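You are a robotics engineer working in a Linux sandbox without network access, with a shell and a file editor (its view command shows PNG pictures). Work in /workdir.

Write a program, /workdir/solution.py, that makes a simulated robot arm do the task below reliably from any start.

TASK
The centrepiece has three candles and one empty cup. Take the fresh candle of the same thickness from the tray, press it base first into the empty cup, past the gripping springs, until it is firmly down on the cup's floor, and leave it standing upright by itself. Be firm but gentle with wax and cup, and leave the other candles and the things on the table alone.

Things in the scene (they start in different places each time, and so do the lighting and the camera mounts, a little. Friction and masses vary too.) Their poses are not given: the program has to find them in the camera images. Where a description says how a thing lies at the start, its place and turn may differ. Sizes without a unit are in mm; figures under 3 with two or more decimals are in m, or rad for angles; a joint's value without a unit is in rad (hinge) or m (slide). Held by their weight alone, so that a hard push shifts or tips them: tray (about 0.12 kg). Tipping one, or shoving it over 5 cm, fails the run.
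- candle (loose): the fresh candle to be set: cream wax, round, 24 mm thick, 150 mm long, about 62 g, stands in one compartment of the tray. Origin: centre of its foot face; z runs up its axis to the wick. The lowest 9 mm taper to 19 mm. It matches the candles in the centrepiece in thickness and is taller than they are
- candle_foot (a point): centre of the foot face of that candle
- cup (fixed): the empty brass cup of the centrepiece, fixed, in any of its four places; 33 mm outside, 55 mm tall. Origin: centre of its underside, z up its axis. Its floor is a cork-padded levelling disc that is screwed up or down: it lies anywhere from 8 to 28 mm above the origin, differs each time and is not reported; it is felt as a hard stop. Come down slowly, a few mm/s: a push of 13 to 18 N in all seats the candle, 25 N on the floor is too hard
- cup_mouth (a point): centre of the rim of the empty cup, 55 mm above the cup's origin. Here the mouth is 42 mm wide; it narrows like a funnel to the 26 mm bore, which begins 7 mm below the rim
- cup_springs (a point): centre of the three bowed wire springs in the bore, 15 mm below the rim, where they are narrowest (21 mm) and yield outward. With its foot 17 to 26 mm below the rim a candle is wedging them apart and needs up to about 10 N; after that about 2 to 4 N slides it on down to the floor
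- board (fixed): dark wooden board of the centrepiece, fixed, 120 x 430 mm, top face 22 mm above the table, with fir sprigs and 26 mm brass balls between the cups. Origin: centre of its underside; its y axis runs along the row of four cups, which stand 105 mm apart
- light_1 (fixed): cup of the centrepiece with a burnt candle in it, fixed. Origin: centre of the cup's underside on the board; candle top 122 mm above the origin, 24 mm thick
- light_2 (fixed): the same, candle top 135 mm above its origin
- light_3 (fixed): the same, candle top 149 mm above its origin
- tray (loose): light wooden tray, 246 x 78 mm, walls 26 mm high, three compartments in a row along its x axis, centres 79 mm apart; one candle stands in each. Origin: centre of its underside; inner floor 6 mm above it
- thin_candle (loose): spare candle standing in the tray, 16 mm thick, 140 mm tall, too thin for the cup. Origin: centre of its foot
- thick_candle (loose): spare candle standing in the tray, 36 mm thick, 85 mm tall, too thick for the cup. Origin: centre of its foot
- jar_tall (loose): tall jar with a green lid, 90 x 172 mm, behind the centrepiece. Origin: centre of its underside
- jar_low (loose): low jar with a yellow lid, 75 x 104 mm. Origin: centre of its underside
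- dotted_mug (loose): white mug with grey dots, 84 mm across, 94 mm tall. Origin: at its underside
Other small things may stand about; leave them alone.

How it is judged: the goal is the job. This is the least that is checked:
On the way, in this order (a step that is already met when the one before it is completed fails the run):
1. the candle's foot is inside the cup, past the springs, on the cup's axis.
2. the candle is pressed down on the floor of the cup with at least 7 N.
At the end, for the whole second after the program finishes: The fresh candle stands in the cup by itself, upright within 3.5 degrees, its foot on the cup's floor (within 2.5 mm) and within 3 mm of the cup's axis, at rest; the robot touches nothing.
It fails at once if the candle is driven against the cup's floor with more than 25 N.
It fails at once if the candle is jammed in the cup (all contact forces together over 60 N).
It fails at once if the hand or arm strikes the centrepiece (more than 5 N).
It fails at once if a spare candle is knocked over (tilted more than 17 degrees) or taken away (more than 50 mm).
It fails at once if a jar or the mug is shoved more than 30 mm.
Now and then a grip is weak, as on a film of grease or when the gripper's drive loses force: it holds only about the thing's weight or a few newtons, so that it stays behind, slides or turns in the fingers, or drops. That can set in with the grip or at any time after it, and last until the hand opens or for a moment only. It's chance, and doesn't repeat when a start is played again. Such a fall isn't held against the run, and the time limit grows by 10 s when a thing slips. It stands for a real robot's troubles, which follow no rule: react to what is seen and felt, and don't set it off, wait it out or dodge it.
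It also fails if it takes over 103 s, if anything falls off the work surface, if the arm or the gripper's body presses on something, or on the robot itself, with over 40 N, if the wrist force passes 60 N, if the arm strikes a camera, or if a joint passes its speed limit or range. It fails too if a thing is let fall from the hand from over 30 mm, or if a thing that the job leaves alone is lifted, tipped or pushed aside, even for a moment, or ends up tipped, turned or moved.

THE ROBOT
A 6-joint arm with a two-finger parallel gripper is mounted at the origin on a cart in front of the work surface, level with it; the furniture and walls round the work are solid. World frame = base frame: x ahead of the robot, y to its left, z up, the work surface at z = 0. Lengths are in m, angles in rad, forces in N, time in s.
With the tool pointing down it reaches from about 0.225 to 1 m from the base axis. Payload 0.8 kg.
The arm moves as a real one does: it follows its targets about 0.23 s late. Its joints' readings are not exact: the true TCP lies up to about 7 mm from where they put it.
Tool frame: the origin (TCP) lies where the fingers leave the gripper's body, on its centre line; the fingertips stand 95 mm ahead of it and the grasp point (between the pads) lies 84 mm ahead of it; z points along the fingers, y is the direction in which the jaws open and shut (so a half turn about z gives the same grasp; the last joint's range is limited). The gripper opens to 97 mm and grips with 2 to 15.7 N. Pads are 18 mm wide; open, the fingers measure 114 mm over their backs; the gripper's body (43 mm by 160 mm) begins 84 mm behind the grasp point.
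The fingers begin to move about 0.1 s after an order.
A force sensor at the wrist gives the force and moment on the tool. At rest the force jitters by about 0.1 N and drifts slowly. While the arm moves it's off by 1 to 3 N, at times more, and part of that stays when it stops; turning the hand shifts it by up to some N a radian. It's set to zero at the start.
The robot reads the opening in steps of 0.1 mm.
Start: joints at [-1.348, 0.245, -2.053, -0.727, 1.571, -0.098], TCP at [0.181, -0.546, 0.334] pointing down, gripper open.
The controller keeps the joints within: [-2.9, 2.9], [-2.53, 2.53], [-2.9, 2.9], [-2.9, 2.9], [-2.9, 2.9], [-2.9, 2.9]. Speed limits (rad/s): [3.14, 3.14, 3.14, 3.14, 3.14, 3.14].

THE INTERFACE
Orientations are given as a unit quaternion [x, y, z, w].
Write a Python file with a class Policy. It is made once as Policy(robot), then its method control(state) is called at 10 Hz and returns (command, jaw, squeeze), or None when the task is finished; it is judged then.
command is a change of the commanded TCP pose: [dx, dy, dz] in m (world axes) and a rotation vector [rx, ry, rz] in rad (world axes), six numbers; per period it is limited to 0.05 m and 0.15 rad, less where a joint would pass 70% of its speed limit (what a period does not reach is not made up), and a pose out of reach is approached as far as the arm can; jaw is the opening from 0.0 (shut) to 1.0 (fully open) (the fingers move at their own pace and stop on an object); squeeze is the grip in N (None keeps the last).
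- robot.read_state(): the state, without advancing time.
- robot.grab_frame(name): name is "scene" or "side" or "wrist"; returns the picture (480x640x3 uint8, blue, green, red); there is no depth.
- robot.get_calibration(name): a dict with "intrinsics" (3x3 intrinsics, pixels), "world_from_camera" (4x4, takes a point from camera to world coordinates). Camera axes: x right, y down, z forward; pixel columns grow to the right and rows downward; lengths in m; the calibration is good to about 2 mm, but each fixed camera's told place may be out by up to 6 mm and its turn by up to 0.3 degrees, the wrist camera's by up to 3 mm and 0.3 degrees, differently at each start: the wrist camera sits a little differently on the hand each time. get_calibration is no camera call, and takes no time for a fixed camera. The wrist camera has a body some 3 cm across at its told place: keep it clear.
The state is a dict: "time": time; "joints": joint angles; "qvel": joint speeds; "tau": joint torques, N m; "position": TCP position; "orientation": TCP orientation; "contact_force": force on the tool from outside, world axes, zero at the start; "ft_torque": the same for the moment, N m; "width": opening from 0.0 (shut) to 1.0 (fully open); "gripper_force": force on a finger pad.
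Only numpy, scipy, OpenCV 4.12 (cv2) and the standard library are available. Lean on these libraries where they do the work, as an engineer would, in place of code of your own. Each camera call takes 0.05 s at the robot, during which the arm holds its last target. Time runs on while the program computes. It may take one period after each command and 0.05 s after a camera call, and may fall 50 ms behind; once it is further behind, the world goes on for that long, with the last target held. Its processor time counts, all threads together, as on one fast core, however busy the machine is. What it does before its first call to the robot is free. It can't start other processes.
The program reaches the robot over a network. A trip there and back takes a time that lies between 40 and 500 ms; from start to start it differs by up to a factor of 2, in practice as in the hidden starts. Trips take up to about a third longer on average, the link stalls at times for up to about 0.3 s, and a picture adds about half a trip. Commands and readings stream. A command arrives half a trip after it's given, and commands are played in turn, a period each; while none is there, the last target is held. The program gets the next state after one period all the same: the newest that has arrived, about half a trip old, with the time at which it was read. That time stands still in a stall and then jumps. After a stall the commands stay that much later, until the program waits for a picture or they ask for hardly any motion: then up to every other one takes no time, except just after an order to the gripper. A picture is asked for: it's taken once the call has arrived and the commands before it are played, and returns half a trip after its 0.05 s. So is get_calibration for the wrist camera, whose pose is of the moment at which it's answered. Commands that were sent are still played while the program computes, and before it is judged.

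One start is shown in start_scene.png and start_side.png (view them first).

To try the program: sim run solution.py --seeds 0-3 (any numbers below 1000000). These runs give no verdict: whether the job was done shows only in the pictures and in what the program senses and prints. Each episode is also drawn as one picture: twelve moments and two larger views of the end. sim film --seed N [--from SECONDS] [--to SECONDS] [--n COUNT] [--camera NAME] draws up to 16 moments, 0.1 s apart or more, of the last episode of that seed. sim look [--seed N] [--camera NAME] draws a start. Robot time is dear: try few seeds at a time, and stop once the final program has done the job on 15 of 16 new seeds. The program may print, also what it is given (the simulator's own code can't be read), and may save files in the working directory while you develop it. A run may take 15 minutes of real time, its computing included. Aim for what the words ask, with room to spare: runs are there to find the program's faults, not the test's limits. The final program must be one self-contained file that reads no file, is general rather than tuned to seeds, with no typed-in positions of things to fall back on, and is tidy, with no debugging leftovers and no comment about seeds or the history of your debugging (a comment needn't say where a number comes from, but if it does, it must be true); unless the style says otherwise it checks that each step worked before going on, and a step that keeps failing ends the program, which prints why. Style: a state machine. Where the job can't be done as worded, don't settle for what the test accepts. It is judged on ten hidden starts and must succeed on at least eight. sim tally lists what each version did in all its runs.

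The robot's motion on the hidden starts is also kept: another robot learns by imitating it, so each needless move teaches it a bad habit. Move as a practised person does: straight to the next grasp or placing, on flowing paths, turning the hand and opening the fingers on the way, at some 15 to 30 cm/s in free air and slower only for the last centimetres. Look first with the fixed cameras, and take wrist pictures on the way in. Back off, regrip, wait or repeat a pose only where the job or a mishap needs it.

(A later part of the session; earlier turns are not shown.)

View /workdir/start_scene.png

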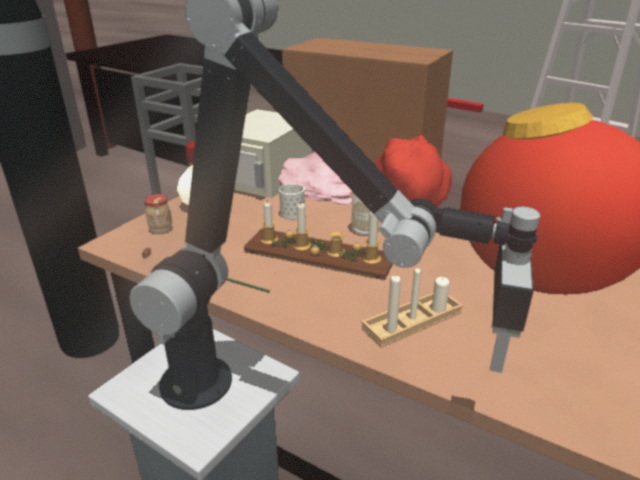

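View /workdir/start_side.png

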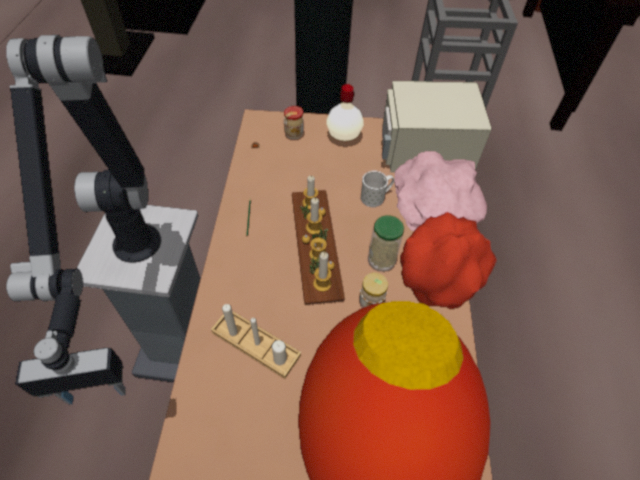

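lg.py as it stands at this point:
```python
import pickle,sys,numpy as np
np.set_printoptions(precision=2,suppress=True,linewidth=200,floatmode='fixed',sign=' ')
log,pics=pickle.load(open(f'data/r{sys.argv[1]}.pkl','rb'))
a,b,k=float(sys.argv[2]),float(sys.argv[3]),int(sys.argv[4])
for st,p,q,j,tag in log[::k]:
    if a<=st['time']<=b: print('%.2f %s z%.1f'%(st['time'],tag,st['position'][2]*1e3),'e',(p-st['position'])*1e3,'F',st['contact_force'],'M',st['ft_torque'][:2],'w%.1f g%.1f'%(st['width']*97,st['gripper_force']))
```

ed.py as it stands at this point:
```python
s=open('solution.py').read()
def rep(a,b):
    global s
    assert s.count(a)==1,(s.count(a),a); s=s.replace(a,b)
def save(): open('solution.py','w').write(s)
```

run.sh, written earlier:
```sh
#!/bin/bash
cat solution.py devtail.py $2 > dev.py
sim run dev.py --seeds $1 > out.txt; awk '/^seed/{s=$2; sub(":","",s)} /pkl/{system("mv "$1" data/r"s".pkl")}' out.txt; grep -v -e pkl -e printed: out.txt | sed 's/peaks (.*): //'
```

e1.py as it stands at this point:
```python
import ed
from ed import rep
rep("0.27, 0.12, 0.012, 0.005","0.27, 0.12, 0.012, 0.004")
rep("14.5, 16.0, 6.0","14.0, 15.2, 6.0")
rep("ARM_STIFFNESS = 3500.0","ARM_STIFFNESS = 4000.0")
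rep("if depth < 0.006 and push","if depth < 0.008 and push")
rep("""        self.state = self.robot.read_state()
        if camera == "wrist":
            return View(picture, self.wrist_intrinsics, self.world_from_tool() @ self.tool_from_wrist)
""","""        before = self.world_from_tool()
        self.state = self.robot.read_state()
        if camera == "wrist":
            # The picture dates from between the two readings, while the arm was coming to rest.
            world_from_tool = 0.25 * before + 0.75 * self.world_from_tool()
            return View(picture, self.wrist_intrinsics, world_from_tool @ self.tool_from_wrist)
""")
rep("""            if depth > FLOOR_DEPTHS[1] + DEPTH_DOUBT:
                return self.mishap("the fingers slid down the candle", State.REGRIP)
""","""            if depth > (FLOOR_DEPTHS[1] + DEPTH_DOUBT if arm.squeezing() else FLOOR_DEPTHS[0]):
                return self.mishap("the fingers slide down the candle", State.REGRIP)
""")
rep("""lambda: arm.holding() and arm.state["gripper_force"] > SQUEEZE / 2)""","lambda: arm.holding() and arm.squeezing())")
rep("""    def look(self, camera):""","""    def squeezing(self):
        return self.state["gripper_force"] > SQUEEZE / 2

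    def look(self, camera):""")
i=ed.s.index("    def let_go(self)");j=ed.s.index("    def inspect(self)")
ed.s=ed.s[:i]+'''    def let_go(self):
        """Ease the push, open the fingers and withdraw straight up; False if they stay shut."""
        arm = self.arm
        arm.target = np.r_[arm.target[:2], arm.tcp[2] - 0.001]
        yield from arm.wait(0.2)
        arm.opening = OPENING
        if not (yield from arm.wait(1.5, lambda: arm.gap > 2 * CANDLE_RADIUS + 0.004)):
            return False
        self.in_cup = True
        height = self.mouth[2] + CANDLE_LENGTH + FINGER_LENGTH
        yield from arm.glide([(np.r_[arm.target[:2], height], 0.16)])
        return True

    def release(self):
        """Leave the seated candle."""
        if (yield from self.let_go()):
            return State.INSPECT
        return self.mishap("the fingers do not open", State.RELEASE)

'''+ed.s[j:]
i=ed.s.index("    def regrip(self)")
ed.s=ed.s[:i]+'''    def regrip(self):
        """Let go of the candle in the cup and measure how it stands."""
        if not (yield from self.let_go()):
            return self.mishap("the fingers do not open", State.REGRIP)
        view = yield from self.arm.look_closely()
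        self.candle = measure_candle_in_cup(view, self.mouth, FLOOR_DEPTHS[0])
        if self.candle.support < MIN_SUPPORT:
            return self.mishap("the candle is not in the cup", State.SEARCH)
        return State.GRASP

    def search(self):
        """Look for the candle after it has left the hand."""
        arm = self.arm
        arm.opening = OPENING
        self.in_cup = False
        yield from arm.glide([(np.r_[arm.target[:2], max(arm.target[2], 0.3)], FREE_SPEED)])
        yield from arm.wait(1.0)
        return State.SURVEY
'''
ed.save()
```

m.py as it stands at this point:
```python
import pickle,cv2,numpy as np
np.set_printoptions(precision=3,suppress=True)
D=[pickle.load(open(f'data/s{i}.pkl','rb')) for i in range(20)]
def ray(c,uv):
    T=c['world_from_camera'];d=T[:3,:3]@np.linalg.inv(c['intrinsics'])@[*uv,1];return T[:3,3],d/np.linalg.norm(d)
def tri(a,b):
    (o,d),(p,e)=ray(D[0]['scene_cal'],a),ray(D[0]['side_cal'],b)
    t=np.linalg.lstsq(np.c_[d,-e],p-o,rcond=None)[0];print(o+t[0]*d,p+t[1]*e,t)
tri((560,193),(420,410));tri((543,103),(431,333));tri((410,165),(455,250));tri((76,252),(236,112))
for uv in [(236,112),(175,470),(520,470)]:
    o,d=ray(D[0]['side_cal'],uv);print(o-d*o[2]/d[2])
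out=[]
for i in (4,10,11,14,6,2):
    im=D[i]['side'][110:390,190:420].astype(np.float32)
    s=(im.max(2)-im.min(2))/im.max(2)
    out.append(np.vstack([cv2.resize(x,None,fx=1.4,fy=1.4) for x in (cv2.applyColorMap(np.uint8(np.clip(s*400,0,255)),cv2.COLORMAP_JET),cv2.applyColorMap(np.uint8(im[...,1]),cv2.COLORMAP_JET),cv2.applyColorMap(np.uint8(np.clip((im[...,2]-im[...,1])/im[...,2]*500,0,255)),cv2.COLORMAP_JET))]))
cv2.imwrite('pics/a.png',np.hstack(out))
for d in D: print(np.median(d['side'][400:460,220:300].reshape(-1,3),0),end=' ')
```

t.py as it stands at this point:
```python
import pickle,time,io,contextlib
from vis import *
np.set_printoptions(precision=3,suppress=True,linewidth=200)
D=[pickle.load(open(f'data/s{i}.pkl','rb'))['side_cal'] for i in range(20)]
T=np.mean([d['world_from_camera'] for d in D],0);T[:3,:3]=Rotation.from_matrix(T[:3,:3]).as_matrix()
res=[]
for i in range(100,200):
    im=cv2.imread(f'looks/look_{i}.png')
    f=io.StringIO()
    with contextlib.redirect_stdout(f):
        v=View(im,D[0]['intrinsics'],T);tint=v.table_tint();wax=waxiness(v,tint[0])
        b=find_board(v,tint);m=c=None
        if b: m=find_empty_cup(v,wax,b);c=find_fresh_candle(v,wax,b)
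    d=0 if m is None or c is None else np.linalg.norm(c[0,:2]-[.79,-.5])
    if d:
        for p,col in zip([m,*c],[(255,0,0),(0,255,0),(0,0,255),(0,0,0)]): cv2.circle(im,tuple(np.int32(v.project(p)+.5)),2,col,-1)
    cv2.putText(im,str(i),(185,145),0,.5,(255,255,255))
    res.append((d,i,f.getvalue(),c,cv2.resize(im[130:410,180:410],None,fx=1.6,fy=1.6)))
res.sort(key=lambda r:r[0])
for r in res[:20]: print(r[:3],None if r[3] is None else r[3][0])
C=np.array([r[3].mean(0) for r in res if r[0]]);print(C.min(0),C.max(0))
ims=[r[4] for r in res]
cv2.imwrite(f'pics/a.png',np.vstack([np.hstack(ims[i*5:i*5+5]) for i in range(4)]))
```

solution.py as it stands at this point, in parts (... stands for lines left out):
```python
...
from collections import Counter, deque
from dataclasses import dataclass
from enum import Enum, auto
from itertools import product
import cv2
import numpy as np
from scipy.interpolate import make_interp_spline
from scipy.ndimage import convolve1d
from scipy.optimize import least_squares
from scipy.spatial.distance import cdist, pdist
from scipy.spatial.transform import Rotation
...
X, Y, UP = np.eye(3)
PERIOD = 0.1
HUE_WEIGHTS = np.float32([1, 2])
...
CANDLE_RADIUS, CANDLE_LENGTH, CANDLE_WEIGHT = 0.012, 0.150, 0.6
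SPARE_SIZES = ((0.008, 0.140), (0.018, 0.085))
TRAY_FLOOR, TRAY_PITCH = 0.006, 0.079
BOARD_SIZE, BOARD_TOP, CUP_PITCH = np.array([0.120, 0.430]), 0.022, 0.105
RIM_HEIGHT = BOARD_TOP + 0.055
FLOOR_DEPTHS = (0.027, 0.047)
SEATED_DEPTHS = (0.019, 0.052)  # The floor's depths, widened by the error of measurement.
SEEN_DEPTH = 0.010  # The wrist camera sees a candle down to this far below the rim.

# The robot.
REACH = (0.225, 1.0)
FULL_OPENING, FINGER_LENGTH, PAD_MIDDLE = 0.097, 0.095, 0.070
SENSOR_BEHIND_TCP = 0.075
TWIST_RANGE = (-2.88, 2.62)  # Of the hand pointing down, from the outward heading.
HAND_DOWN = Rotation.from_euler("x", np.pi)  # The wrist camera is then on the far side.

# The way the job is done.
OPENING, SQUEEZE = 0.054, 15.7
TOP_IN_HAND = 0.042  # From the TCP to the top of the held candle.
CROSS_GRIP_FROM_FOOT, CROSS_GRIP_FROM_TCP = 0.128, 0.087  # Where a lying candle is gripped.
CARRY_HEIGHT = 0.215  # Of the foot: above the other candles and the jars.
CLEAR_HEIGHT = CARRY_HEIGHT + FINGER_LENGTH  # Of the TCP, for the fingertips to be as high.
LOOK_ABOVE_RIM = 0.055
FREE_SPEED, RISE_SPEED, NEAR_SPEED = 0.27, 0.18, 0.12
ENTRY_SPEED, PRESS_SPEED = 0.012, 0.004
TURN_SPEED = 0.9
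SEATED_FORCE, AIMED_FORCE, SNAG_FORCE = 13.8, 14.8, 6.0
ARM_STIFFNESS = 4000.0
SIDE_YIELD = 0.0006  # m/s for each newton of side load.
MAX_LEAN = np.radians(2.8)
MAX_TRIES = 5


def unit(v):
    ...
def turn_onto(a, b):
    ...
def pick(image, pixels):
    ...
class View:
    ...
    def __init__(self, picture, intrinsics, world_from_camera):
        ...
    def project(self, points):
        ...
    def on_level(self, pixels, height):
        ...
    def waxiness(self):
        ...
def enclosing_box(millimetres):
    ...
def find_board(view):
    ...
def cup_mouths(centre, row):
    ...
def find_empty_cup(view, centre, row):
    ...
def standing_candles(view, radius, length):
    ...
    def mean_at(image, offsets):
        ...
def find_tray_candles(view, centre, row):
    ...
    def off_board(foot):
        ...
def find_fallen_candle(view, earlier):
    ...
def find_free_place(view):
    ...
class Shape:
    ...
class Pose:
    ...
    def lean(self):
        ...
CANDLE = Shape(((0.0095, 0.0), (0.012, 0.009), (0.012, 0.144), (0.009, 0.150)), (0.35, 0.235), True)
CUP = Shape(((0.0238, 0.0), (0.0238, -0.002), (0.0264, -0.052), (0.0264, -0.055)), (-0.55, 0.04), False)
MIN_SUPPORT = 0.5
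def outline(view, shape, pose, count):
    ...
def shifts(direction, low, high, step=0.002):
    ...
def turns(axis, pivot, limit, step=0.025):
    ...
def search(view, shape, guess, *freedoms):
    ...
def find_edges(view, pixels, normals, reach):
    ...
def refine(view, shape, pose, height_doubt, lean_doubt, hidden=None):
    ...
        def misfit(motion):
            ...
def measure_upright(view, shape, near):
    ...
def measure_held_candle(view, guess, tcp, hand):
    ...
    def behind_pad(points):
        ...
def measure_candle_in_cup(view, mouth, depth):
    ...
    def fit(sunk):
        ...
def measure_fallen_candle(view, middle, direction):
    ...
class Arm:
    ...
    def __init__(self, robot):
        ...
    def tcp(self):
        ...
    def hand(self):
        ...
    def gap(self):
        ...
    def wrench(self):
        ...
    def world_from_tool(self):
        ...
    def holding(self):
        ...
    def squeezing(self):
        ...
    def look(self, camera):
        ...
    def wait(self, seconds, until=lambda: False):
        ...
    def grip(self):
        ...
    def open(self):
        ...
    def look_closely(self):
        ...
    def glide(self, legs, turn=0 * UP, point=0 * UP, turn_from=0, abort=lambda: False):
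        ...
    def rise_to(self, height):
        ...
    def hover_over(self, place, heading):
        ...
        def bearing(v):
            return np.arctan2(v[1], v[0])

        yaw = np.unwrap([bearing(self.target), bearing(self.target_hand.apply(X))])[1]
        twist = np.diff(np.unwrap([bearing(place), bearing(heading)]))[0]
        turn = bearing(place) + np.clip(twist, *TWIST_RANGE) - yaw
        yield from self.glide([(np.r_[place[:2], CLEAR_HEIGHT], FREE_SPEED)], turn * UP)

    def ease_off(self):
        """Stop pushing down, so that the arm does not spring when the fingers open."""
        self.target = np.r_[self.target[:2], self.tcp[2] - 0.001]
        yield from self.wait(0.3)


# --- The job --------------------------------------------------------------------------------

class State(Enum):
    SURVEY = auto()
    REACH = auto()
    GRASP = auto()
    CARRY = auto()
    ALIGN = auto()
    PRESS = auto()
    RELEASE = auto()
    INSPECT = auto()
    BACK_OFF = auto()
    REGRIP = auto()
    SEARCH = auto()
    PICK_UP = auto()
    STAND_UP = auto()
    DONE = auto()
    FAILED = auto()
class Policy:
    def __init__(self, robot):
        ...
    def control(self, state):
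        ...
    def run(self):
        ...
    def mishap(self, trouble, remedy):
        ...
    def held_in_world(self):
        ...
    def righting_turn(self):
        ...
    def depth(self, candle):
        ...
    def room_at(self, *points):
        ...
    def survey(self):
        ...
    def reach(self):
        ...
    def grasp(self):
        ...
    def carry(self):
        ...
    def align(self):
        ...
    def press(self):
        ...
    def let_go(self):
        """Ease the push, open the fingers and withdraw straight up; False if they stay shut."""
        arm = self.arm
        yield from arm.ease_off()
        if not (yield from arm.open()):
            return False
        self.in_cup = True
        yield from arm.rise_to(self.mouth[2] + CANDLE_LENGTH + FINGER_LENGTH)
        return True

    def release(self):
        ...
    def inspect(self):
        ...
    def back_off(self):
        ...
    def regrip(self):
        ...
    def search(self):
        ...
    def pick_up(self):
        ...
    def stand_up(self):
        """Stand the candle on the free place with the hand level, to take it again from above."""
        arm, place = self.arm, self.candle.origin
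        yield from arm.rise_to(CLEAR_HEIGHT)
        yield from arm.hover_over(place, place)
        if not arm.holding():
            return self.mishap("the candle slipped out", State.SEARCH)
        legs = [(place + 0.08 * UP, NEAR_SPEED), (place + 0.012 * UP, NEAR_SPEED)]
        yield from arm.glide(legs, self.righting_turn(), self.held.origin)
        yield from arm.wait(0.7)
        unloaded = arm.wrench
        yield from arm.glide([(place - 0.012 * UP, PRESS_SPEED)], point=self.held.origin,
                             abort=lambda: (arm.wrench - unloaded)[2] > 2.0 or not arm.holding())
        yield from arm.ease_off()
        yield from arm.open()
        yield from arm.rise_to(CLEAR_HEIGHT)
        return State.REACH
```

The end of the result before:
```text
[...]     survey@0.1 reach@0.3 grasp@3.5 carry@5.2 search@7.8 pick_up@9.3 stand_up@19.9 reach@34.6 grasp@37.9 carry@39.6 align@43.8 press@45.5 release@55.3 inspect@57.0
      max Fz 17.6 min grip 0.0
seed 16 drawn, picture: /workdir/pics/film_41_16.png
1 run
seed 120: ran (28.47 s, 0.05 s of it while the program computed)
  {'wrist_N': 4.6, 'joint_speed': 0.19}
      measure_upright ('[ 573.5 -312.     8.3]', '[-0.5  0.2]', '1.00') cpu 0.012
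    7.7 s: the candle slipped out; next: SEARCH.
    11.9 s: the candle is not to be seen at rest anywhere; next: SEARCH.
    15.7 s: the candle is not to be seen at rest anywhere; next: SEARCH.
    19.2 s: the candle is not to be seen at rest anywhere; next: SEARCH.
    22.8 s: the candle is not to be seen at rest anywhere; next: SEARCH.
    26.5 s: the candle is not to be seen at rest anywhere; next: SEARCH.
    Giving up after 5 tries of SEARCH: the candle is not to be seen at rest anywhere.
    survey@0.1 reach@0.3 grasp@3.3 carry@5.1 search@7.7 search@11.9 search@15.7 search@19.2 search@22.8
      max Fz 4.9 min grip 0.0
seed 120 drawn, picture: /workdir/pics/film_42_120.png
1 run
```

```bash
cd /workdir; python3 lg.py 15 16.6 20 1; echo; python3 lg.py 14 24.6 26.8 1; python3 - <<'E'
import pickle,cv2,numpy as np
P=pickle.load(open('data/r120.pkl','rb'))[1]
cv2.imwrite('pics/a.png',np.hstack([cv2.resize(P[-1][1][90:400,170:480],None,fx=2.4,fy=2.4),cv2.resize(P[-2][1][90:400,150:460],None,fx=2.4,fy=2.4)]))
E
```

View /workdir/pics/a.png

```text
16.63 press z273.5 e [-1.15 -0.01 -3.52] F [-0.76 -0.96  7.63] M [-0.29  0.06] w23.4 g15.8
16.75 press z273.5 e [-1.33 -0.16 -3.67] F [-0.67 -1.19  8.40] M [-0.32  0.06] w23.4 g15.8
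16.83 press z273.5 e [-1.42 -0.27 -3.86] F [-0.48 -1.34  9.05] M [-0.34  0.07] w23.4 g15.8
16.93 press z273.5 e [-1.51 -0.39 -4.13] F [-0.55 -1.63  8.98] M [-0.37  0.08] w23.4 g15.8
17.04 press z273.5 e [-1.59 -0.50 -4.32] F [-0.47 -1.64  9.19] M [-0.37  0.10] w23.4 g15.8
17.15 press z273.5 e [-1.69 -0.62 -4.41] F [-0.58 -1.69  9.53] M [-0.40  0.10] w23.4 g15.8
17.23 press z273.5 e [-1.78 -0.75 -4.52] F [-0.70 -1.84  9.52] M [-0.42  0.12] w23.4 g15.9
17.35 press z273.5 e [-1.91 -0.90 -4.59] F [-0.82 -1.77 10.01] M [-0.45  0.12] w23.4 g15.9
17.43 press z273.5 e [-2.01 -1.03 -4.73] F [-0.78 -1.95 10.02] M [-0.47  0.12] w23.4 g15.9
17.55 press z273.5 e [-2.10 -1.17 -4.92] F [-0.64 -1.87 10.11] M [-0.48  0.11] w23.4 g15.9
17.62 press z273.5 e [-2.16 -1.30 -5.12] F [-0.82 -1.81 10.07] M [-0.49  0.10] w23.4 g15.9
17.75 press z273.4 e [-2.15 -1.39 -5.07] F [-0.51 -1.87 11.53] M [-0.48  0.10] w23.4 g15.9
17.85 press z273.4 e [-2.14 -1.48 -5.09] F [-0.69 -1.87 11.67] M [-0.48  0.10] w23.4 g15.9
17.95 press z273.4 e [-2.14 -1.58 -5.15] F [-0.44 -1.78 11.58] M [-0.48  0.09] w23.4 g15.9
18.05 press z273.4 e [-2.13 -1.67 -5.18] F [-0.59 -1.68 12.05] M [-0.48  0.08] w23.4 g15.9
18.15 press z273.4 e [-2.13 -1.77 -5.28] F [-0.57 -1.70 12.15] M [-0.47  0.09] w23.4 g15.9
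18.23 press z273.4 e [-2.13 -1.87 -5.40] F [-0.57 -1.67 12.43] M [-0.46  0.09] w23.4 g15.9
18.34 press z273.4 e [-2.13 -1.97 -5.39] F [-0.50 -1.68 12.82] M [-0.47  0.08] w23.4 g15.9
18.45 press z273.4 e [-2.14 -2.07 -5.38] F [-0.52 -1.80 12.97] M [-0.47  0.08] w23.4 g15.9
18.55 press z273.4 e [-2.13 -2.16 -5.39] F [-0.60 -1.69 13.08] M [-0.47  0.08] w23.4 g15.9
18.65 press z273.4 e [-2.14 -2.26 -5.40] F [-0.54 -1.58 13.17] M [-0.49  0.08] w23.4 g15.9
18.75 press z273.4 e [-2.14 -2.36 -5.43] F [-0.65 -1.77 13.43] M [-0.48  0.08] w23.4 g15.9
18.84 press z273.4 e [-2.15 -2.47 -5.47] F [-0.54 -1.47 13.68] M [-0.49  0.08] w23.4 g15.9
18.95 press z273.4 e [-2.15 -2.57 -5.46] F [-0.71 -1.56 13.87] M [-0.48  0.08] w23.4 g15.9
19.05 release z273.4 e [-2.24 -2.41 -1.00] F [-0.78 -1.63 13.94] M [-0.40  0.09] w23.4 g15.9
19.15 release z273.4 e [-2.35 -2.20 -0.99] F [-0.78 -1.25 13.98] M [-0.37  0.10] w23.4 g15.9
19.25 release z273.4 e [-2.39 -2.11 -0.99] F [-0.84 -1.24 14.10] M [-0.33  0.11] w23.4 g15.9
19.34 release z273.4 e [-2.42 -2.06 -0.99] F [-0.81 -1.04 14.11] M [-0.32  0.11] w23.4 g15.9
19.44 release z273.3 e [-2.38 -1.99 -0.93] F [-0.91 -0.93 17.46] M [-0.28  0.07] w23.4 g15.9
19.53 release z273.3 e [-2.33 -1.95 -0.88] F [-0.33 -0.66 20.20] M [-0.25  0.07] w23.4 g15.9
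19.65 release z270.3 e [-0.08 -0.94  4.84] F [-1.04  0.17  1.25] M [ 0.04  0.04] w28.4 g0.0
19.75 release z269.6 e [ 0.49 -0.62 12.40] F [-0.46  0.33  0.56] M [ 0.03 -0.01] w41.9 g0.0
19.84 release z269.5 e [ 0.45 -0.32 23.08] F [-0.46  0.10  0.49] M [ 0.00 -0.02] w51.9 g0.0
19.94 release z269.9 e [  0.52   0.16  34.29] F [-0.65  0.15  0.46] M [ 0.01 -0.02] w53.7 g0.0

24.63 press z247.0 e [-0.59 -0.10 -3.61] F [-0.26 -1.45  4.01] M [-0.36  0.07] w23.6 g15.7
24.74 press z246.9 e [-0.84 -0.28 -3.57] F [-0.64 -1.50  6.33] M [-0.46  0.19] w23.6 g15.7
24.83 press z246.9 e [-1.10 -0.48 -3.57] F [-0.89 -1.81  7.80] M [-0.57  0.27] w23.6 g15.7
24.93 press z246.9 e [-1.39 -0.69 -3.53] F [-1.14 -1.97  9.50] M [-0.65  0.32] w23.6 g15.7
25.03 press z246.8 e [-1.66 -0.92 -3.58] F [-1.10 -1.83 10.34] M [-0.63  0.34] w23.6 g15.7
25.14 press z246.8 e [-1.88 -1.16 -3.71] F [-1.40 -2.18 10.97] M [-0.63  0.37] w23.6 g15.7
25.23 press z246.8 e [-2.04 -1.35 -3.92] F [-1.34 -2.07 10.77] M [-0.67  0.37] w23.6 g15.7
25.34 press z246.8 e [-2.03 -1.46 -3.84] F [-1.23 -2.14 12.22] M [-0.65  0.34] w23.6 g15.7
25.38 press z246.8 e [-2.09 -1.61 -3.83] F [-1.43 -2.21 12.13] M [-0.66  0.33] w23.6 g15.7
25.52 press z246.8 e [-2.09 -1.74 -3.79] F [-1.45 -2.06 12.40] M [-0.67  0.33] w23.6 g15.7
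25.63 press z246.7 e [-2.08 -1.87 -3.75] F [-1.57 -2.17 12.84] M [-0.67  0.32] w23.6 g15.7
25.73 press z246.7 e [-2.11 -2.01 -3.79] F [-1.46 -2.10 13.04] M [-0.67  0.31] w23.6 g15.7
25.83 press z246.7 e [-2.15 -2.15 -3.88] F [-1.57 -1.97 13.41] M [-0.67  0.32] w23.6 g15.7
25.93 release z246.7 e [-2.11 -2.13 -1.00] F [-1.58 -2.09 13.60] M [-0.66  0.30] w23.6 g15.7
26.04 release z246.7 e [-2.07 -2.12 -0.99] F [-1.33 -1.87 13.95] M [-0.65  0.30] w23.6 g15.7
26.10 release z246.7 e [-2.05 -2.11 -0.99] F [-1.44 -1.98 14.28] M [-0.63  0.30] w23.6 g15.7
26.24 release z246.7 e [-2.00 -2.08 -0.98] F [-1.27 -1.68 14.93] M [-0.62  0.30] w23.6 g15.7
26.33 release z246.7 e [-1.99 -2.08 -0.98] F [-1.16 -1.93 14.87] M [-0.63  0.30] w23.6 g15.7
26.43 release z246.7 e [-1.98 -2.07 -0.96] F [-1.17 -1.74 16.31] M [-0.60  0.29] w23.6 g15.7
26.54 release z246.6 e [-1.92 -2.08 -0.90] F [-1.02 -1.20 18.39] M [-0.41  0.22] w23.6 g15.7
26.64 release z244.4 e [-0.09 -1.23  1.28] F [-0.19  1.03  0.03] M [ 0.01  0.06] w27.7 g0.0
26.72 release z243.7 e [ 0.68 -0.80  4.75] F [-0.04  0.20 -0.29] M [ 0.01  0.01] w37.3 g0.0
```

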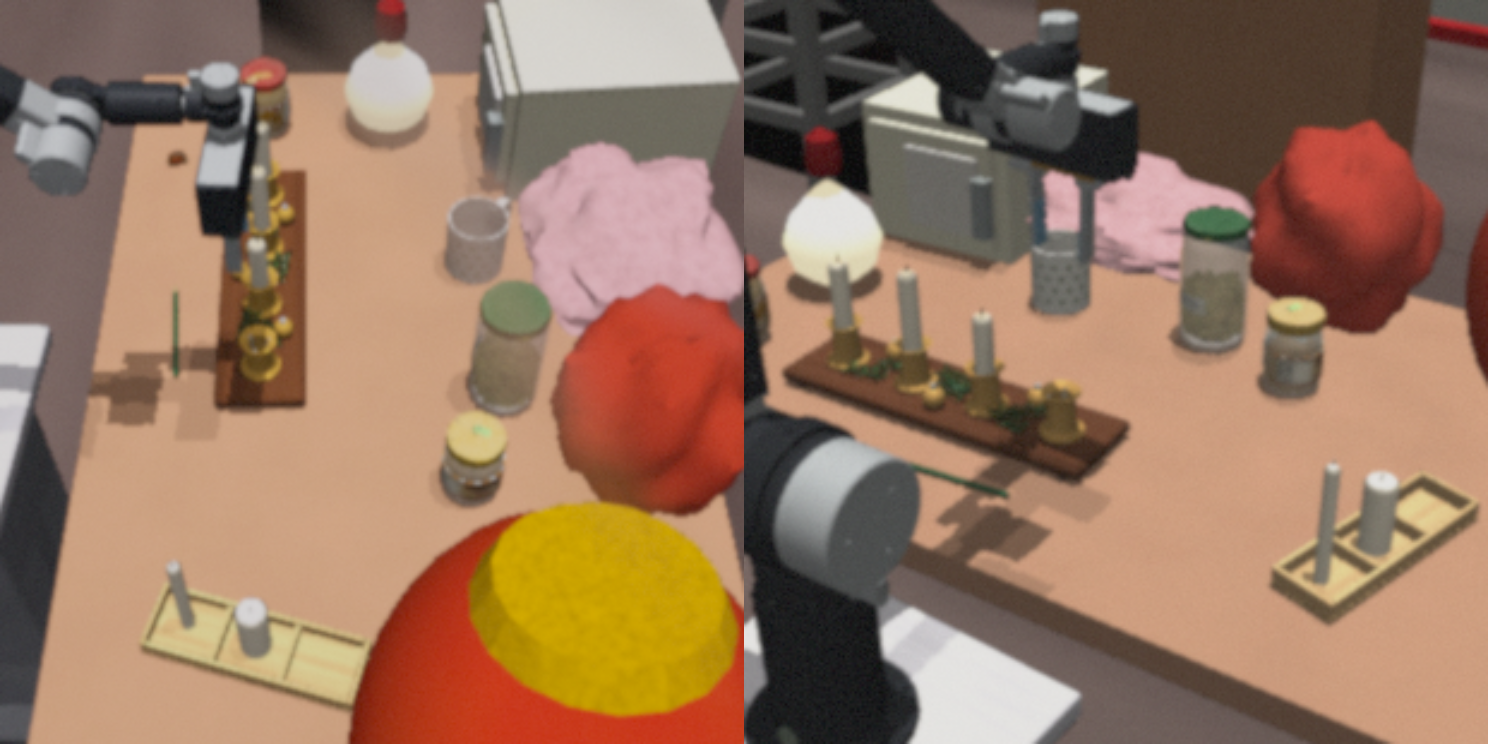

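```bash
cd /workdir; cat > e5.py <<'E'
import ed
from ed import rep
rep("13.8, 14.8, 6.0","14.0, 15.5, 6.0")
rep('''        """Ease the push, open the fingers and withdraw straight up; False if they stay shut."""
        arm = self.arm
        yield from arm.ease_off()
''','''        """Open the fingers, then withdraw straight up; False if they stay shut.

        The arm keeps still until they are open, because reversing it briefly adds to its push.
        """
        arm = self.arm
''')
i=ed.s.index("\n    def ease_off");j=ed.s.index("\n\n# --- The job")
ed.s=ed.s[:i]+ed.s[j:]
rep("        yield from arm.ease_off()\n","        arm.target = np.r_[arm.target[:2], arm.tcp[2] - 0.001]\n        yield from arm.wait(0.4)\n")
rep("TWIST_RANGE = (-2.88, 2.62)","TWIST_RANGE = (-2.9, 2.65)")
ed.save()
E
python3 e5.py
cat > t6.py <<'E'
import pickle,vis,io,contextlib
from solution import *
D=[pickle.load(open(f'data/s{i}.pkl','rb'))['side_cal'] for i in range(20)]
T=np.mean([d['world_from_camera'] for d in D],0);T[:3,:3]=Rotation.from_matrix(T[:3,:3]).as_matrix();ok=0
for i in range(100,200):
    im=cv2.imread(f'looks/look_{i}.png');v=View(im,D[0]['intrinsics'],T);b=find_board(v)
    m=b and find_empty_cup(v,*b);f=b and find_tray_candles(v,*b)
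    with contextlib.redirect_stdout(io.StringIO()):
        w=vis.View(im,D[0]['intrinsics'],T);t=w.table_tint();x=vis.waxiness(w,t[0]);b2=vis.find_board(w,t);m2=vis.find_empty_cup(w,x,b2);c=vis.find_fresh_candle(w,x,b2)
    if m is None or f is None or c is None or np.linalg.norm(m-m2)>.008 or np.linalg.norm((f[0]-c[0])[:2])>.008 or find_free_place(v) is None: print(i,m,m2,f,c,find_free_place(v))
    else: ok+=1
print(ok)
E
python3 t6.py; ./run.sh 15 f_slide.py; ./run.sh 196-197;./run.sh 6; sim film --seed 120 --from 7 --to 12 --n 8 --camera side | tee o2.txt; cp $(grep -o '/workdir.*png' o2.txt) pics/b.png
```

View /workdir/pics/b.png

```bash
cd /workdir; sed -n '/^# --- The arm/,$p' solution.py; awk 'length>104' solution.py; wc -l solution.py
```

```text
153 [0.54543739 0.02225726 0.077     ] [0.54543739 0.0222573  0.077     ] (array([ 0.65736029, -0.28144636,  0.006     ]), array([ 0.5942663 , -0.25556902,  0.006     ]), array([ 0.51402921, -0.25243083,  0.006     ])) None [ 0.37809401 -0.52872008 -0.        ]
197 [0.6025675 0.1682418 0.077    ] [0.60237075 0.16881435 0.077     ] (array([ 0.51318571, -0.24378999,  0.006     ]), array([ 0.60626349, -0.22074505,  0.006     ])) None [ 0.3511965  -0.54695614 -0.        ]
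98
seed 15: ran (22.1 s, 0.15 s of it while the program computed)
  {'wrist_N': 13.89, 'joint_speed': 0.22}
      measure_upright ('[ 507.1 -126.6   10. ]', '[-0.2  0. ]', '0.81') cpu 0.016
      measure_upright ('[494.2 316.8  77.7]', '[ 0.  -0.1]', '0.77') cpu 0.012
      measure_held_candle ('[492.4 312.2  97.1]', '[-0.3  0.7]', '0.98') cpu 0.116
      felt depth 33.6 load [-0.  -1.4 14.6 -0.4  0.1 -0. ] xy off [5.  0.6]
      measure_candle_in_cup ('[494.5 316.1  45.2]', '[-0.4 -0.8]', '0.90') cpu 0.032
    The candle stands about 33 mm deep in the cup, 0.9 degrees from upright.
    survey@0.1 reach@0.2 grasp@3.4 carry@4.8 align@7.9 press@9.2 release@18.7 inspect@19.9
      max Fz 14.3 min grip 15.7
seed 15 drawn, picture: /workdir/pics/film_43_15.png
1 run
seed 196: ran (22.59 s)
  {'wrist_N': 14.48, 'joint_speed': 0.18}
      measure_upright ('[ 645.5 -224.2    7.9]', '[-0.4  0.3]', '0.98') cpu 0.016
      measure_upright ('[497.4 162.   73.5]', '[0.1 0.1]', '0.74') cpu 0.019
      measure_held_candle ('[497.7 167.7 134.9]', '[-0.3 -0.4]', '0.95') cpu 0.012
      felt depth 34.6 load [-2.4  0.7 14.7  0.2  0.5  0. ] xy off [ 3.2 -0.5]
      measure_candle_in_cup ('[497.2 161.3  40. ]', '[ 0.1 -0.2]', '0.90') cpu 0.036
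    The candle stands about 34 mm deep in the cup, 0.2 degrees from upright.
    survey@0.1 reach@0.2 grasp@3.6 carry@5.3 align@8.4 press@9.9 release@19.1 inspect@20.4
      max Fz 13.8 min grip 15.6
seed 197: ran (22.53 s)
  {'wrist_N': 16.18, 'joint_speed': 0.21}
      measure_upright ('[ 529.3 -257.6    6.4]', '[-0.5  0.1]', '1.00') cpu 0.016
      measure_upright ('[604.3 143.   76.9]', '[ 0.1 -0.1]', '0.76') cpu 0.012
      measure_held_candle ('[606.5 141.2 132.9]', '[-0.3  0.2]', '0.91') cpu 0.016
      felt depth 34.0 load [-2.6 -1.6 15.1 -0.3  0.6  0. ] xy off [3.4 0.4]
      measure_candle_in_cup ('[604.3 142.6  45. ]', '[0.3 0.1]', '0.95') cpu 0.032
    The candle stands about 32 mm deep in the cup, 0.3 degrees from upright.
    survey@0.1 reach@0.3 grasp@3.3 carry@5.1 align@8.2 press@9.8 release@18.7 inspect@20.1
      max Fz 15.6 min grip 15.7
seed 196 drawn, picture: /workdir/pics/film_45_196.png
seed 197 drawn, picture: /workdir/pics/film_45_197.png
2 run
seed 6: ran (21.02 s, 0.05 s of it while the program computed)
  {'wrist_N': 15.72, 'joint_speed': 0.2}
      measure_upright ('[ 571.2 -237.8    9.7]', '[-0.4  0.1]', '1.00') cpu 0.012
      measure_upright ('[557.2  93.   77.9]', '[0.  0.1]', '0.71') cpu 0.016
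      measure_held_candle ('[559.4  96.7 133.4]', '[-0.4 -0.3]', '0.95') cpu 0.012
      felt depth 26.7 load [-1.6  0.1 15.1  0.   0.5  0. ] xy off [ 3.9 -0.4]
      measure_candle_in_cup ('[556.7  92.5  54.3]', '[1.6 0.4]', '0.94') cpu 0.032
    The candle stands about 24 mm deep in the cup, 1.7 degrees from upright.
    survey@0.1 reach@0.3 grasp@3.5 carry@5.3 align@8.1 press@9.7 release@17.3 inspect@18.6
      max Fz 15.4 min grip 15.7
seed 6 drawn, picture: /workdir/pics/film_46_6.png
1 run
picture: /workdir/pics/part_1_120.png
```

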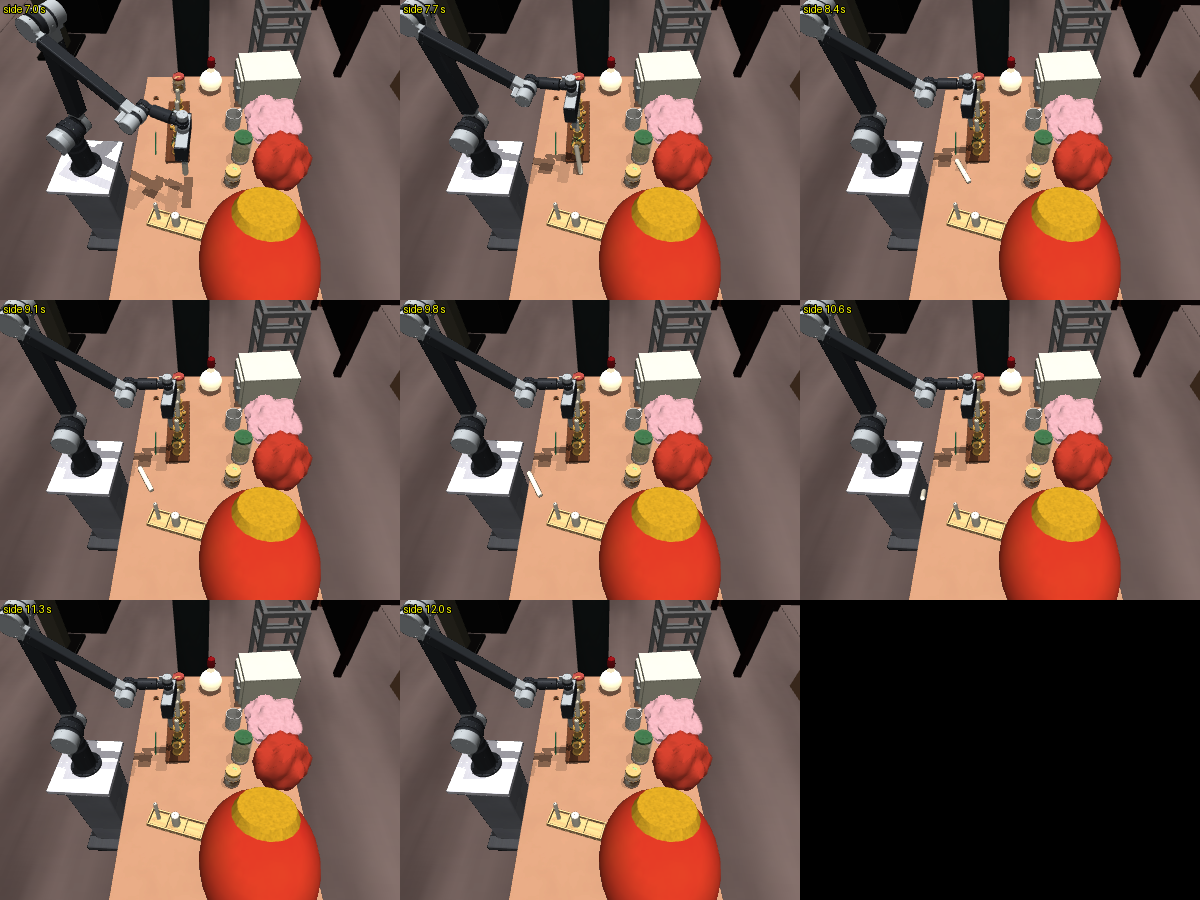

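```text
# --- The arm --------------------------------------------------------------------------------

class Arm:
    """The robot's newest state, the targets it is told to follow, and its cameras."""

    def __init__(self, robot):
        self.robot = robot
        self.state = robot.read_state()
        self.target, self.target_hand = self.tcp, self.hand
        self.opening = FULL_OPENING
        wrist = robot.get_calibration("wrist")
        self.wrist_intrinsics = wrist["intrinsics"]
        self.tool_from_wrist = np.linalg.inv(self.world_from_tool()) @ wrist["world_from_camera"]

    @property
    def tcp(self):
        return np.array(self.state["position"])

    @property
    def hand(self):
        return Rotation.from_quat(self.state["orientation"])

    @property
    def gap(self):
        return self.state["width"] * FULL_OPENING

    @property
    def wrench(self):
        return np.r_[self.state["contact_force"], self.state["ft_torque"]]

    def world_from_tool(self):
        return np.block([[self.hand.as_matrix(), self.tcp[:, None]], [0, 0, 0, 1]])

    def holding(self):
        return abs(self.gap - 2 * CANDLE_RADIUS) < 0.003

    def squeezing(self):
        return self.state["gripper_force"] > 0.9 * SQUEEZE

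    def look(self, camera):
        picture = self.robot.grab_frame(camera)
        before = self.world_from_tool()
        self.state = self.robot.read_state()
        if camera == "wrist":
            # The picture dates from between the two readings, while the arm was coming to rest.
            world_from_tool = 0.25 * before + 0.75 * self.world_from_tool()
            return View(picture, self.wrist_intrinsics, world_from_tool @ self.tool_from_wrist)
        calibration = self.robot.get_calibration(camera)
        return View(picture, calibration["intrinsics"], np.asarray(calibration["world_from_camera"]))

    def wait(self, seconds, until=lambda: False):
        """Hold the target; returns whether the condition came true in that time."""
        for _ in range(round(seconds / PERIOD)):
            if until():
                return True
            yield
        return until()

    def grip(self):
        """Shut the fingers; returns whether they hold something as thick as the candle, firmly."""
        self.opening = 0.0
        yield from self.wait(1.5, lambda: self.gap < 2 * CANDLE_RADIUS + 0.003)
        first_touch = self.state["time"]
        yield from self.wait(0.6, lambda: self.squeezing() or self.state["time"] > first_touch + 0.15)
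        return self.holding() and self.squeezing()

    def open(self):
        """Open the fingers; returns whether they have come free of the candle."""
        self.opening = OPENING
        return (yield from self.wait(1.5, lambda: self.gap > 2 * CANDLE_RADIUS + 0.004))

    def look_closely(self):
        """A wrist picture, taken as the arm catches up with its target."""
        yield from self.wait(0.2)
        return self.look("wrist")

    def glide(self, legs, turn=0 * UP, point=0 * UP, turn_from=0, abort=lambda: False):
        """Lead a point of the tool along (place, speed) legs with rounded corners.

        The hand makes the turn (a rotation vector) on the way, from leg turn_from until
        the last leg. Returns False if aborted.
        """
        first_hand = self.target_hand
        places = np.array([self.target + first_hand.apply(point)] + [place for place, _ in legs])
        durations = np.linalg.norm(np.diff(places, axis=0), axis=1) / [s for _, s in legs] + 1e-3
        turning = slice(turn_from, max(len(legs) - 1, turn_from + 1))
        durations[turning] *= max(1.0, np.linalg.norm(turn) / TURN_SPEED / durations[turning].sum())
        times = np.append(0.0, np.cumsum(durations))
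        turned = np.interp(times, times[[turning.start, turning.stop]], [0.0, 1.0])
        ticks = np.clip(np.arange(-1, np.ceil(times[-1] / PERIOD) + 3) * PERIOD, 0.0, times[-1])
        path = make_interp_spline(times, np.c_[places, turned], k=1)(ticks)
        for step in convolve1d(path, np.array([2, 3, 3, 3, 2]) / 13, axis=0, mode="nearest"):
            if abort():
                return False
            self.target_hand = Rotation.from_rotvec(step[3] * turn) * first_hand
            self.target = step[:3] - self.target_hand.apply(point)
            yield
        return True

    def rise_to(self, height):
        if height > self.target[2]:
            yield from self.glide([(np.r_[self.target[:2], height], RISE_SPEED)])

    def hover_over(self, place, heading):
        """Go above a place with the wrist camera toward the heading, as far as the hand turns."""
        def bearing(v):
            return np.arctan2(v[1], v[0])

        yaw = np.unwrap([bearing(self.target), bearing(self.target_hand.apply(X))])[1]
        twist = np.diff(np.unwrap([bearing(place), bearing(heading)]))[0]
        turn = bearing(place) + np.clip(twist, *TWIST_RANGE) - yaw
        yield from self.glide([(np.r_[place[:2], CLEAR_HEIGHT], FREE_SPEED)], turn * UP)


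# --- The job --------------------------------------------------------------------------------

class State(Enum):
    SURVEY = auto()
    REACH = auto()
    GRASP = auto()
    CARRY = auto()
    ALIGN = auto()
    PRESS = auto()
    RELEASE = auto()
    INSPECT = auto()
    BACK_OFF = auto()
    REGRIP = auto()
    SEARCH = auto()
    PICK_UP = auto()
    STAND_UP = auto()
    DONE = auto()
    FAILED = auto()


class Policy:
    def __init__(self, robot):
        self.arm = Arm(robot)
        self.candle = None  # Its pose in the world while it is not held.
        self.held = None  # Its pose in the tool frame while it is.
        self.fallen = None  # Its middle and direction after a fall.
        self.mouth = None
        self.overview = None  # The side camera's view before anything was moved.
        self.tall_things = None  # Where the cups and the spare candles stand.
        self.in_cup = False
        self.unloaded = None  # The wrench while the held candle touches nothing.
        self.trouble = None
        self.steps = self.run()

    def control(self, state):
        arm = self.arm
        arm.state = state
        target, target_hand = arm.target, arm.target_hand
        if next(self.steps, State.DONE) is State.DONE:
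            return None
        turn = (arm.target_hand * target_hand.inv()).as_rotvec()
        return np.r_[arm.target - target, turn], arm.opening / FULL_OPENING, SQUEEZE

    def run(self):
        state, tries = State.SURVEY, Counter()
        while state not in (State.DONE, State.FAILED):
            tries[state] += 1
            if tries[state] > MAX_TRIES:
                print(f"Giving up after {MAX_TRIES} tries of {state.name}: {self.trouble}.")
                return
            state = yield from getattr(self, state.name.lower())()

    def mishap(self, trouble, remedy):
        self.trouble = trouble
        print(f"{self.arm.state['time']:.1f} s: {trouble}; next: {remedy.name}.")
        return remedy

    def held_in_world(self):
        hand = self.arm.hand
        return Pose(self.arm.tcp + hand.apply(self.held.origin), hand.apply(self.held.axis))

    def righting_turn(self):
        """The turn of the hand that brings the held candle upright."""
        return turn_onto(self.arm.target_hand.apply(self.held.axis), UP)

    def depth(self, candle):
        return (self.mouth - candle.origin)[2]

    def room_at(self, *points):
        """The least level distance from the points to a cup or a spare candle."""
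        return cdist(np.array(points)[:, :2], self.tall_things[:, :2]).min()

    def survey(self):
        """Find the empty cup and the fresh candle with the fixed cameras."""
        board = feet = None
        for camera in ("side", "scene"):
            view = self.arm.look(camera)
            self.overview = self.overview or view
            board = board or find_board(view)
            if board and self.mouth is None:
                self.mouth = find_empty_cup(view, *board)
            if board and not feet:
                feet = find_tray_candles(view, *board)
            if feet and self.mouth is not None:
                self.candle = Pose(feet[0], UP)
                self.tall_things = np.r_[cup_mouths(*board), feet[1:]]
                return State.REACH
        yield
        return self.mishap("the empty cup or the fresh candle is not to be seen", State.SURVEY)

    def reach(self):
        """Bring the fingertips just above the candle and measure where it stands."""
        arm = self.arm
        arm.opening = OPENING
        hover = self.candle.origin + (CANDLE_LENGTH + FINGER_LENGTH + 0.025) * UP
        bend = hover + 0.03 * UP + 0.08 * (arm.target - hover)
        turn = (HAND_DOWN * arm.target_hand.inv()).as_rotvec()
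        yield from arm.glide([(bend, FREE_SPEED), (hover, NEAR_SPEED)], turn)
        view = yield from arm.look_closely()
        candle = measure_upright(view, CANDLE, self.candle.origin)
        if candle.support < MIN_SUPPORT:
            return self.mishap("the fresh candle is not under the hand", State.SEARCH)
        self.candle = Pose(candle.origin + 0.8 * CANDLE_LENGTH * (candle.axis - UP), UP)
        return State.GRASP

    def grasp(self):
        """Come down along the candle and grip its upper end with the whole length of the pads."""
        arm, candle = self.arm, self.candle
        place = candle.origin + (CANDLE_LENGTH + TOP_IN_HAND) * candle.axis
        bend = place + 0.7 * ((arm.target - place) @ candle.axis) * candle.axis
        turn = turn_onto(arm.target_hand.apply(-UP), candle.axis)
        yield from arm.glide([(bend, NEAR_SPEED), (place, NEAR_SPEED)], turn)
        yield from arm.wait(PERIOD)
        self.unloaded = arm.wrench - CANDLE_WEIGHT * np.r_[UP, 0, 0, 0]
        if not (yield from arm.grip()):
            if self.in_cup:
                return self.mishap("no firm grip on the candle", State.REGRIP)
            if not arm.holding():
                return self.mishap("the fingers missed the candle", State.SEARCH)
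            yield from arm.open()
            return self.mishap("the grip feels weak", State.GRASP)
        self.held = Pose((CANDLE_LENGTH + TOP_IN_HAND) * UP, -UP)
        if not self.in_cup:
            return State.CARRY
        foot = self.mouth - self.depth(candle) * UP
        yield from arm.glide([(foot, PRESS_SPEED)], self.righting_turn(), self.held.origin)
        return State.PRESS

    def carry(self):
        """Lift the candle and take it in one arch to above the cup."""
        arm = self.arm
        start, end = (np.r_[p[:2], CARRY_HEIGHT] for p in (self.held_in_world().origin, self.mouth))
        onward = 0.03 * unit(end - start)
        legs = [(start - 0.05 * UP, FREE_SPEED), (start + onward, FREE_SPEED),
                (end - onward, FREE_SPEED), (end - 0.04 * UP, FREE_SPEED),
                (self.mouth + LOOK_ABOVE_RIM * UP, NEAR_SPEED)]
        arrived = yield from arm.glide(legs, self.righting_turn(), self.held.origin, turn_from=1,
                                       abort=lambda: not arm.holding())
        return State.ALIGN if arrived else self.mishap("the candle slipped out", State.SEARCH)

    def align(self):
        """Measure cup and candle in one picture and bring the foot into the cup's mouth."""
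        arm = self.arm
        view = yield from arm.look_closely()
        self.unloaded = arm.wrench
        if not arm.holding():
            return self.mishap("the candle slipped out over the cup", State.REGRIP)
        cup = measure_upright(view, CUP, np.r_[self.mouth[:2], RIM_HEIGHT])
        candle = measure_held_candle(view, self.held_in_world(), arm.tcp, arm.hand)
        if candle.support >= MIN_SUPPORT:
            self.held = Pose(*arm.hand.inv().apply([candle.origin - arm.tcp, candle.axis]))
        if min(cup.support, candle.support) < MIN_SUPPORT:
            return self.mishap("the cup or the held candle is not seen clearly", State.BACK_OFF)
        self.mouth = cup.origin
        clearance = max(-0.5 * self.depth(candle), 0.015)
        legs = [(self.mouth + clearance * UP, NEAR_SPEED), (self.mouth + 0.003 * UP, NEAR_SPEED / 2)]
        yield from arm.glide(legs, self.righting_turn(), self.held.origin, abort=lambda: not arm.holding())
        return State.PRESS

    def press(self):
        """Feed the candle down, yielding to side loads, until the cup's floor stops it."""
        arm = self.arm
        under_way = deque(maxlen=5)  # Steps that are ordered but not yet felt.
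        last_time, firm_readings = None, 0
        for _ in range(round(25 / PERIOD)):
            if arm.state["time"] == last_time:
                yield
                continue
            last_time = arm.state["time"]
            self.candle = self.held_in_world()
            depth = self.depth(self.candle)
            load = arm.wrench - self.unloaded
            push = load[2]
            if not arm.holding():
                return self.mishap("the candle slipped out over the cup", State.REGRIP)
            if push > (SNAG_FORCE if depth < 0.010 else SEATED_FORCE) and depth < SEATED_DEPTHS[0]:
                return self.mishap("the candle caught in the cup's mouth", State.BACK_OFF)
            if depth > (SEATED_DEPTHS[1] if arm.squeezing() else FLOOR_DEPTHS[0]):
                return self.mishap("the fingers slide down the candle", State.REGRIP)
            firm_readings = firm_readings + 1 if push > SEATED_FORCE else 0
            if firm_readings == 4:
                return State.RELEASE
            margin = (AIMED_FORCE - push) / ARM_STIFFNESS
            if depth < 0.008 and push < SNAG_FORCE / 2:
                step = ENTRY_SPEED * PERIOD
            else:
                step = np.clip(0.5 * (margin - sum(under_way)), -PRESS_SPEED * PERIOD, PRESS_SPEED * PERIOD)
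            under_way.append(min(step, PRESS_SPEED * PERIOD))
            # The moment gives the side load on the foot with far less noise than the force does.
            lever = (arm.tcp - self.mouth)[2] + SENSOR_BEHIND_TCP
            side_load = np.clip(np.cross(UP, load[3:]) / lever, -5.0, 5.0)
            arm.target = arm.target + SIDE_YIELD * PERIOD * side_load - step * UP
            yield
        return self.mishap("the push does not build up", State.REGRIP)

    def let_go(self):
        """Open the fingers, then withdraw straight up; False if they stay shut.

        The arm keeps still until they are open, because reversing it briefly adds to its push.
        """
        arm = self.arm
        if not (yield from arm.open()):
            return False
        self.in_cup = True
        yield from arm.rise_to(self.mouth[2] + CANDLE_LENGTH + FINGER_LENGTH)
        return True

    def release(self):
        """Leave the seated candle."""
        if (yield from self.let_go()):
            return State.INSPECT
        return self.mishap("the fingers do not open", State.RELEASE)

    def inspect(self):
        """Check that the candle stands deep and upright in the cup."""
        view = yield from self.arm.look_closely()
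        candle = measure_candle_in_cup(view, self.mouth, self.depth(self.candle))
        if candle.support < MIN_SUPPORT:
            return self.mishap("the set candle is not seen clearly", State.INSPECT)
        self.candle = candle
        if candle.lean() > MAX_LEAN or self.depth(candle) < SEATED_DEPTHS[0]:
            return self.mishap("the candle leans or is not down", State.GRASP)
        print(f"The candle stands about {1000 * self.depth(candle):.0f} mm deep in the cup, "
              f"{np.degrees(candle.lean()):.1f} degrees from upright.")
        return State.DONE

    def back_off(self):
        """Lift the foot clear of the cup for another look."""
        above = self.mouth + (LOOK_ABOVE_RIM + 0.02) * UP
        yield from self.arm.glide([(above, NEAR_SPEED)], point=self.held.origin)
        self.in_cup = False
        return State.ALIGN

    def regrip(self):
        """Let go of the candle in the cup and measure how it stands."""
        if not (yield from self.let_go()):
            return self.mishap("the fingers do not open", State.REGRIP)
        view = yield from self.arm.look_closely()
        self.candle = measure_candle_in_cup(view, self.mouth, FLOOR_DEPTHS[0])
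        if self.candle.support < MIN_SUPPORT:
            return self.mishap("the candle is not in the cup", State.SEARCH)
        return State.GRASP

    def search(self):
        """Look for the candle that is not in the hand: it may stand or it may have fallen."""
        arm = self.arm
        self.in_cup = False
        yield from arm.open()
        yield from arm.rise_to(CLEAR_HEIGHT)
        self.fallen = None
        for _ in range(6):
            view = arm.look("side")
            earlier, self.fallen = self.fallen, find_fallen_candle(view, self.overview)
            if earlier and self.fallen and np.linalg.norm(earlier[0] - self.fallen[0]) < 0.003:
                return State.PICK_UP
            standing = [] if self.fallen else standing_candles(view, CANDLE_RADIUS, CANDLE_LENGTH)
            for score, foot in standing:
                stayed = np.linalg.norm(foot - self.candle.origin) < 0.03
                if score > (0.4 if stayed else 0.7) and self.room_at(foot) > (0.03 if stayed else 0.07):
                    self.candle = Pose(foot, UP)
                    return State.REACH
            yield from arm.wait(0.3)
        return self.mishap("the candle is not to be seen at rest anywhere", State.SEARCH)

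    def pick_up(self):
        """Grip the fallen candle crosswise near its top, with the wrist camera over its foot."""
        arm = self.arm
        middle, direction = self.fallen
        direction = direction * np.sign(direction @ middle)
        yield from arm.hover_over(middle - 0.06 * direction, direction)
        view = yield from arm.look_closely()
        candle = measure_fallen_candle(view, middle, direction)
        if candle.support < MIN_SUPPORT:
            return self.mishap("the fallen candle is not seen clearly", State.SEARCH)
        spot = candle.origin + CROSS_GRIP_FROM_FOOT * candle.axis
        body = spot + np.outer(np.linspace(-0.06, 0.06, 5), unit(np.cross(UP, candle.axis)))
        free_place = find_free_place(self.overview)
        if free_place is None or self.room_at(*body) < 0.045:
            return self.mishap("there is no room to pick the candle up and stand it", State.FAILED)
        yield from arm.hover_over(spot, -candle.axis)
        unloaded = arm.wrench
        place = spot + CROSS_GRIP_FROM_TCP * UP
        legs = [(place + 0.03 * UP, NEAR_SPEED), (place, NEAR_SPEED / 4)]
        if not (yield from arm.glide(legs, abort=lambda: (arm.wrench - unloaded)[2] > SNAG_FORCE)):
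            arm.target = arm.tcp
            return self.mishap("something is in the way of the hand", State.SEARCH)
        yield from arm.wait(0.2)
        if not (yield from arm.grip()):
            return self.mishap("no firm grip on the fallen candle", State.SEARCH)
        axis = unit(arm.hand.inv().apply(candle.axis) * [1, 0, 1])
        self.held = Pose(CROSS_GRIP_FROM_TCP * UP - CROSS_GRIP_FROM_FOOT * axis, axis)
        self.candle = Pose(free_place, UP)
        return State.STAND_UP

    def stand_up(self):
        """Stand the candle on the free place with the hand level, to take it again from above."""
        arm, place = self.arm, self.candle.origin
        yield from arm.rise_to(CLEAR_HEIGHT)
        yield from arm.hover_over(place, place)
        if not arm.holding():
            return self.mishap("the candle slipped out", State.SEARCH)
        legs = [(place + 0.08 * UP, NEAR_SPEED), (place + 0.012 * UP, NEAR_SPEED)]
        yield from arm.glide(legs, self.righting_turn(), self.held.origin)
        yield from arm.wait(0.7)
        unloaded = arm.wrench
        yield from arm.glide([(place - 0.012 * UP, PRESS_SPEED)], point=self.held.origin,
                             abort=lambda: (arm.wrench - unloaded)[2] > 2.0 or not arm.holding())
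        arm.target = np.r_[arm.target[:2], arm.tcp[2] - 0.001]
        yield from arm.wait(0.4)
        yield from arm.open()
        yield from arm.rise_to(CLEAR_HEIGHT)
        return State.REACH
        yield from arm.glide(legs, self.righting_turn(), self.held.origin, abort=lambda: not arm.holding())
                step = np.clip(0.5 * (margin - sum(under_way)), -PRESS_SPEED * PERIOD, PRESS_SPEED * PERIOD)
843 solution.py
```

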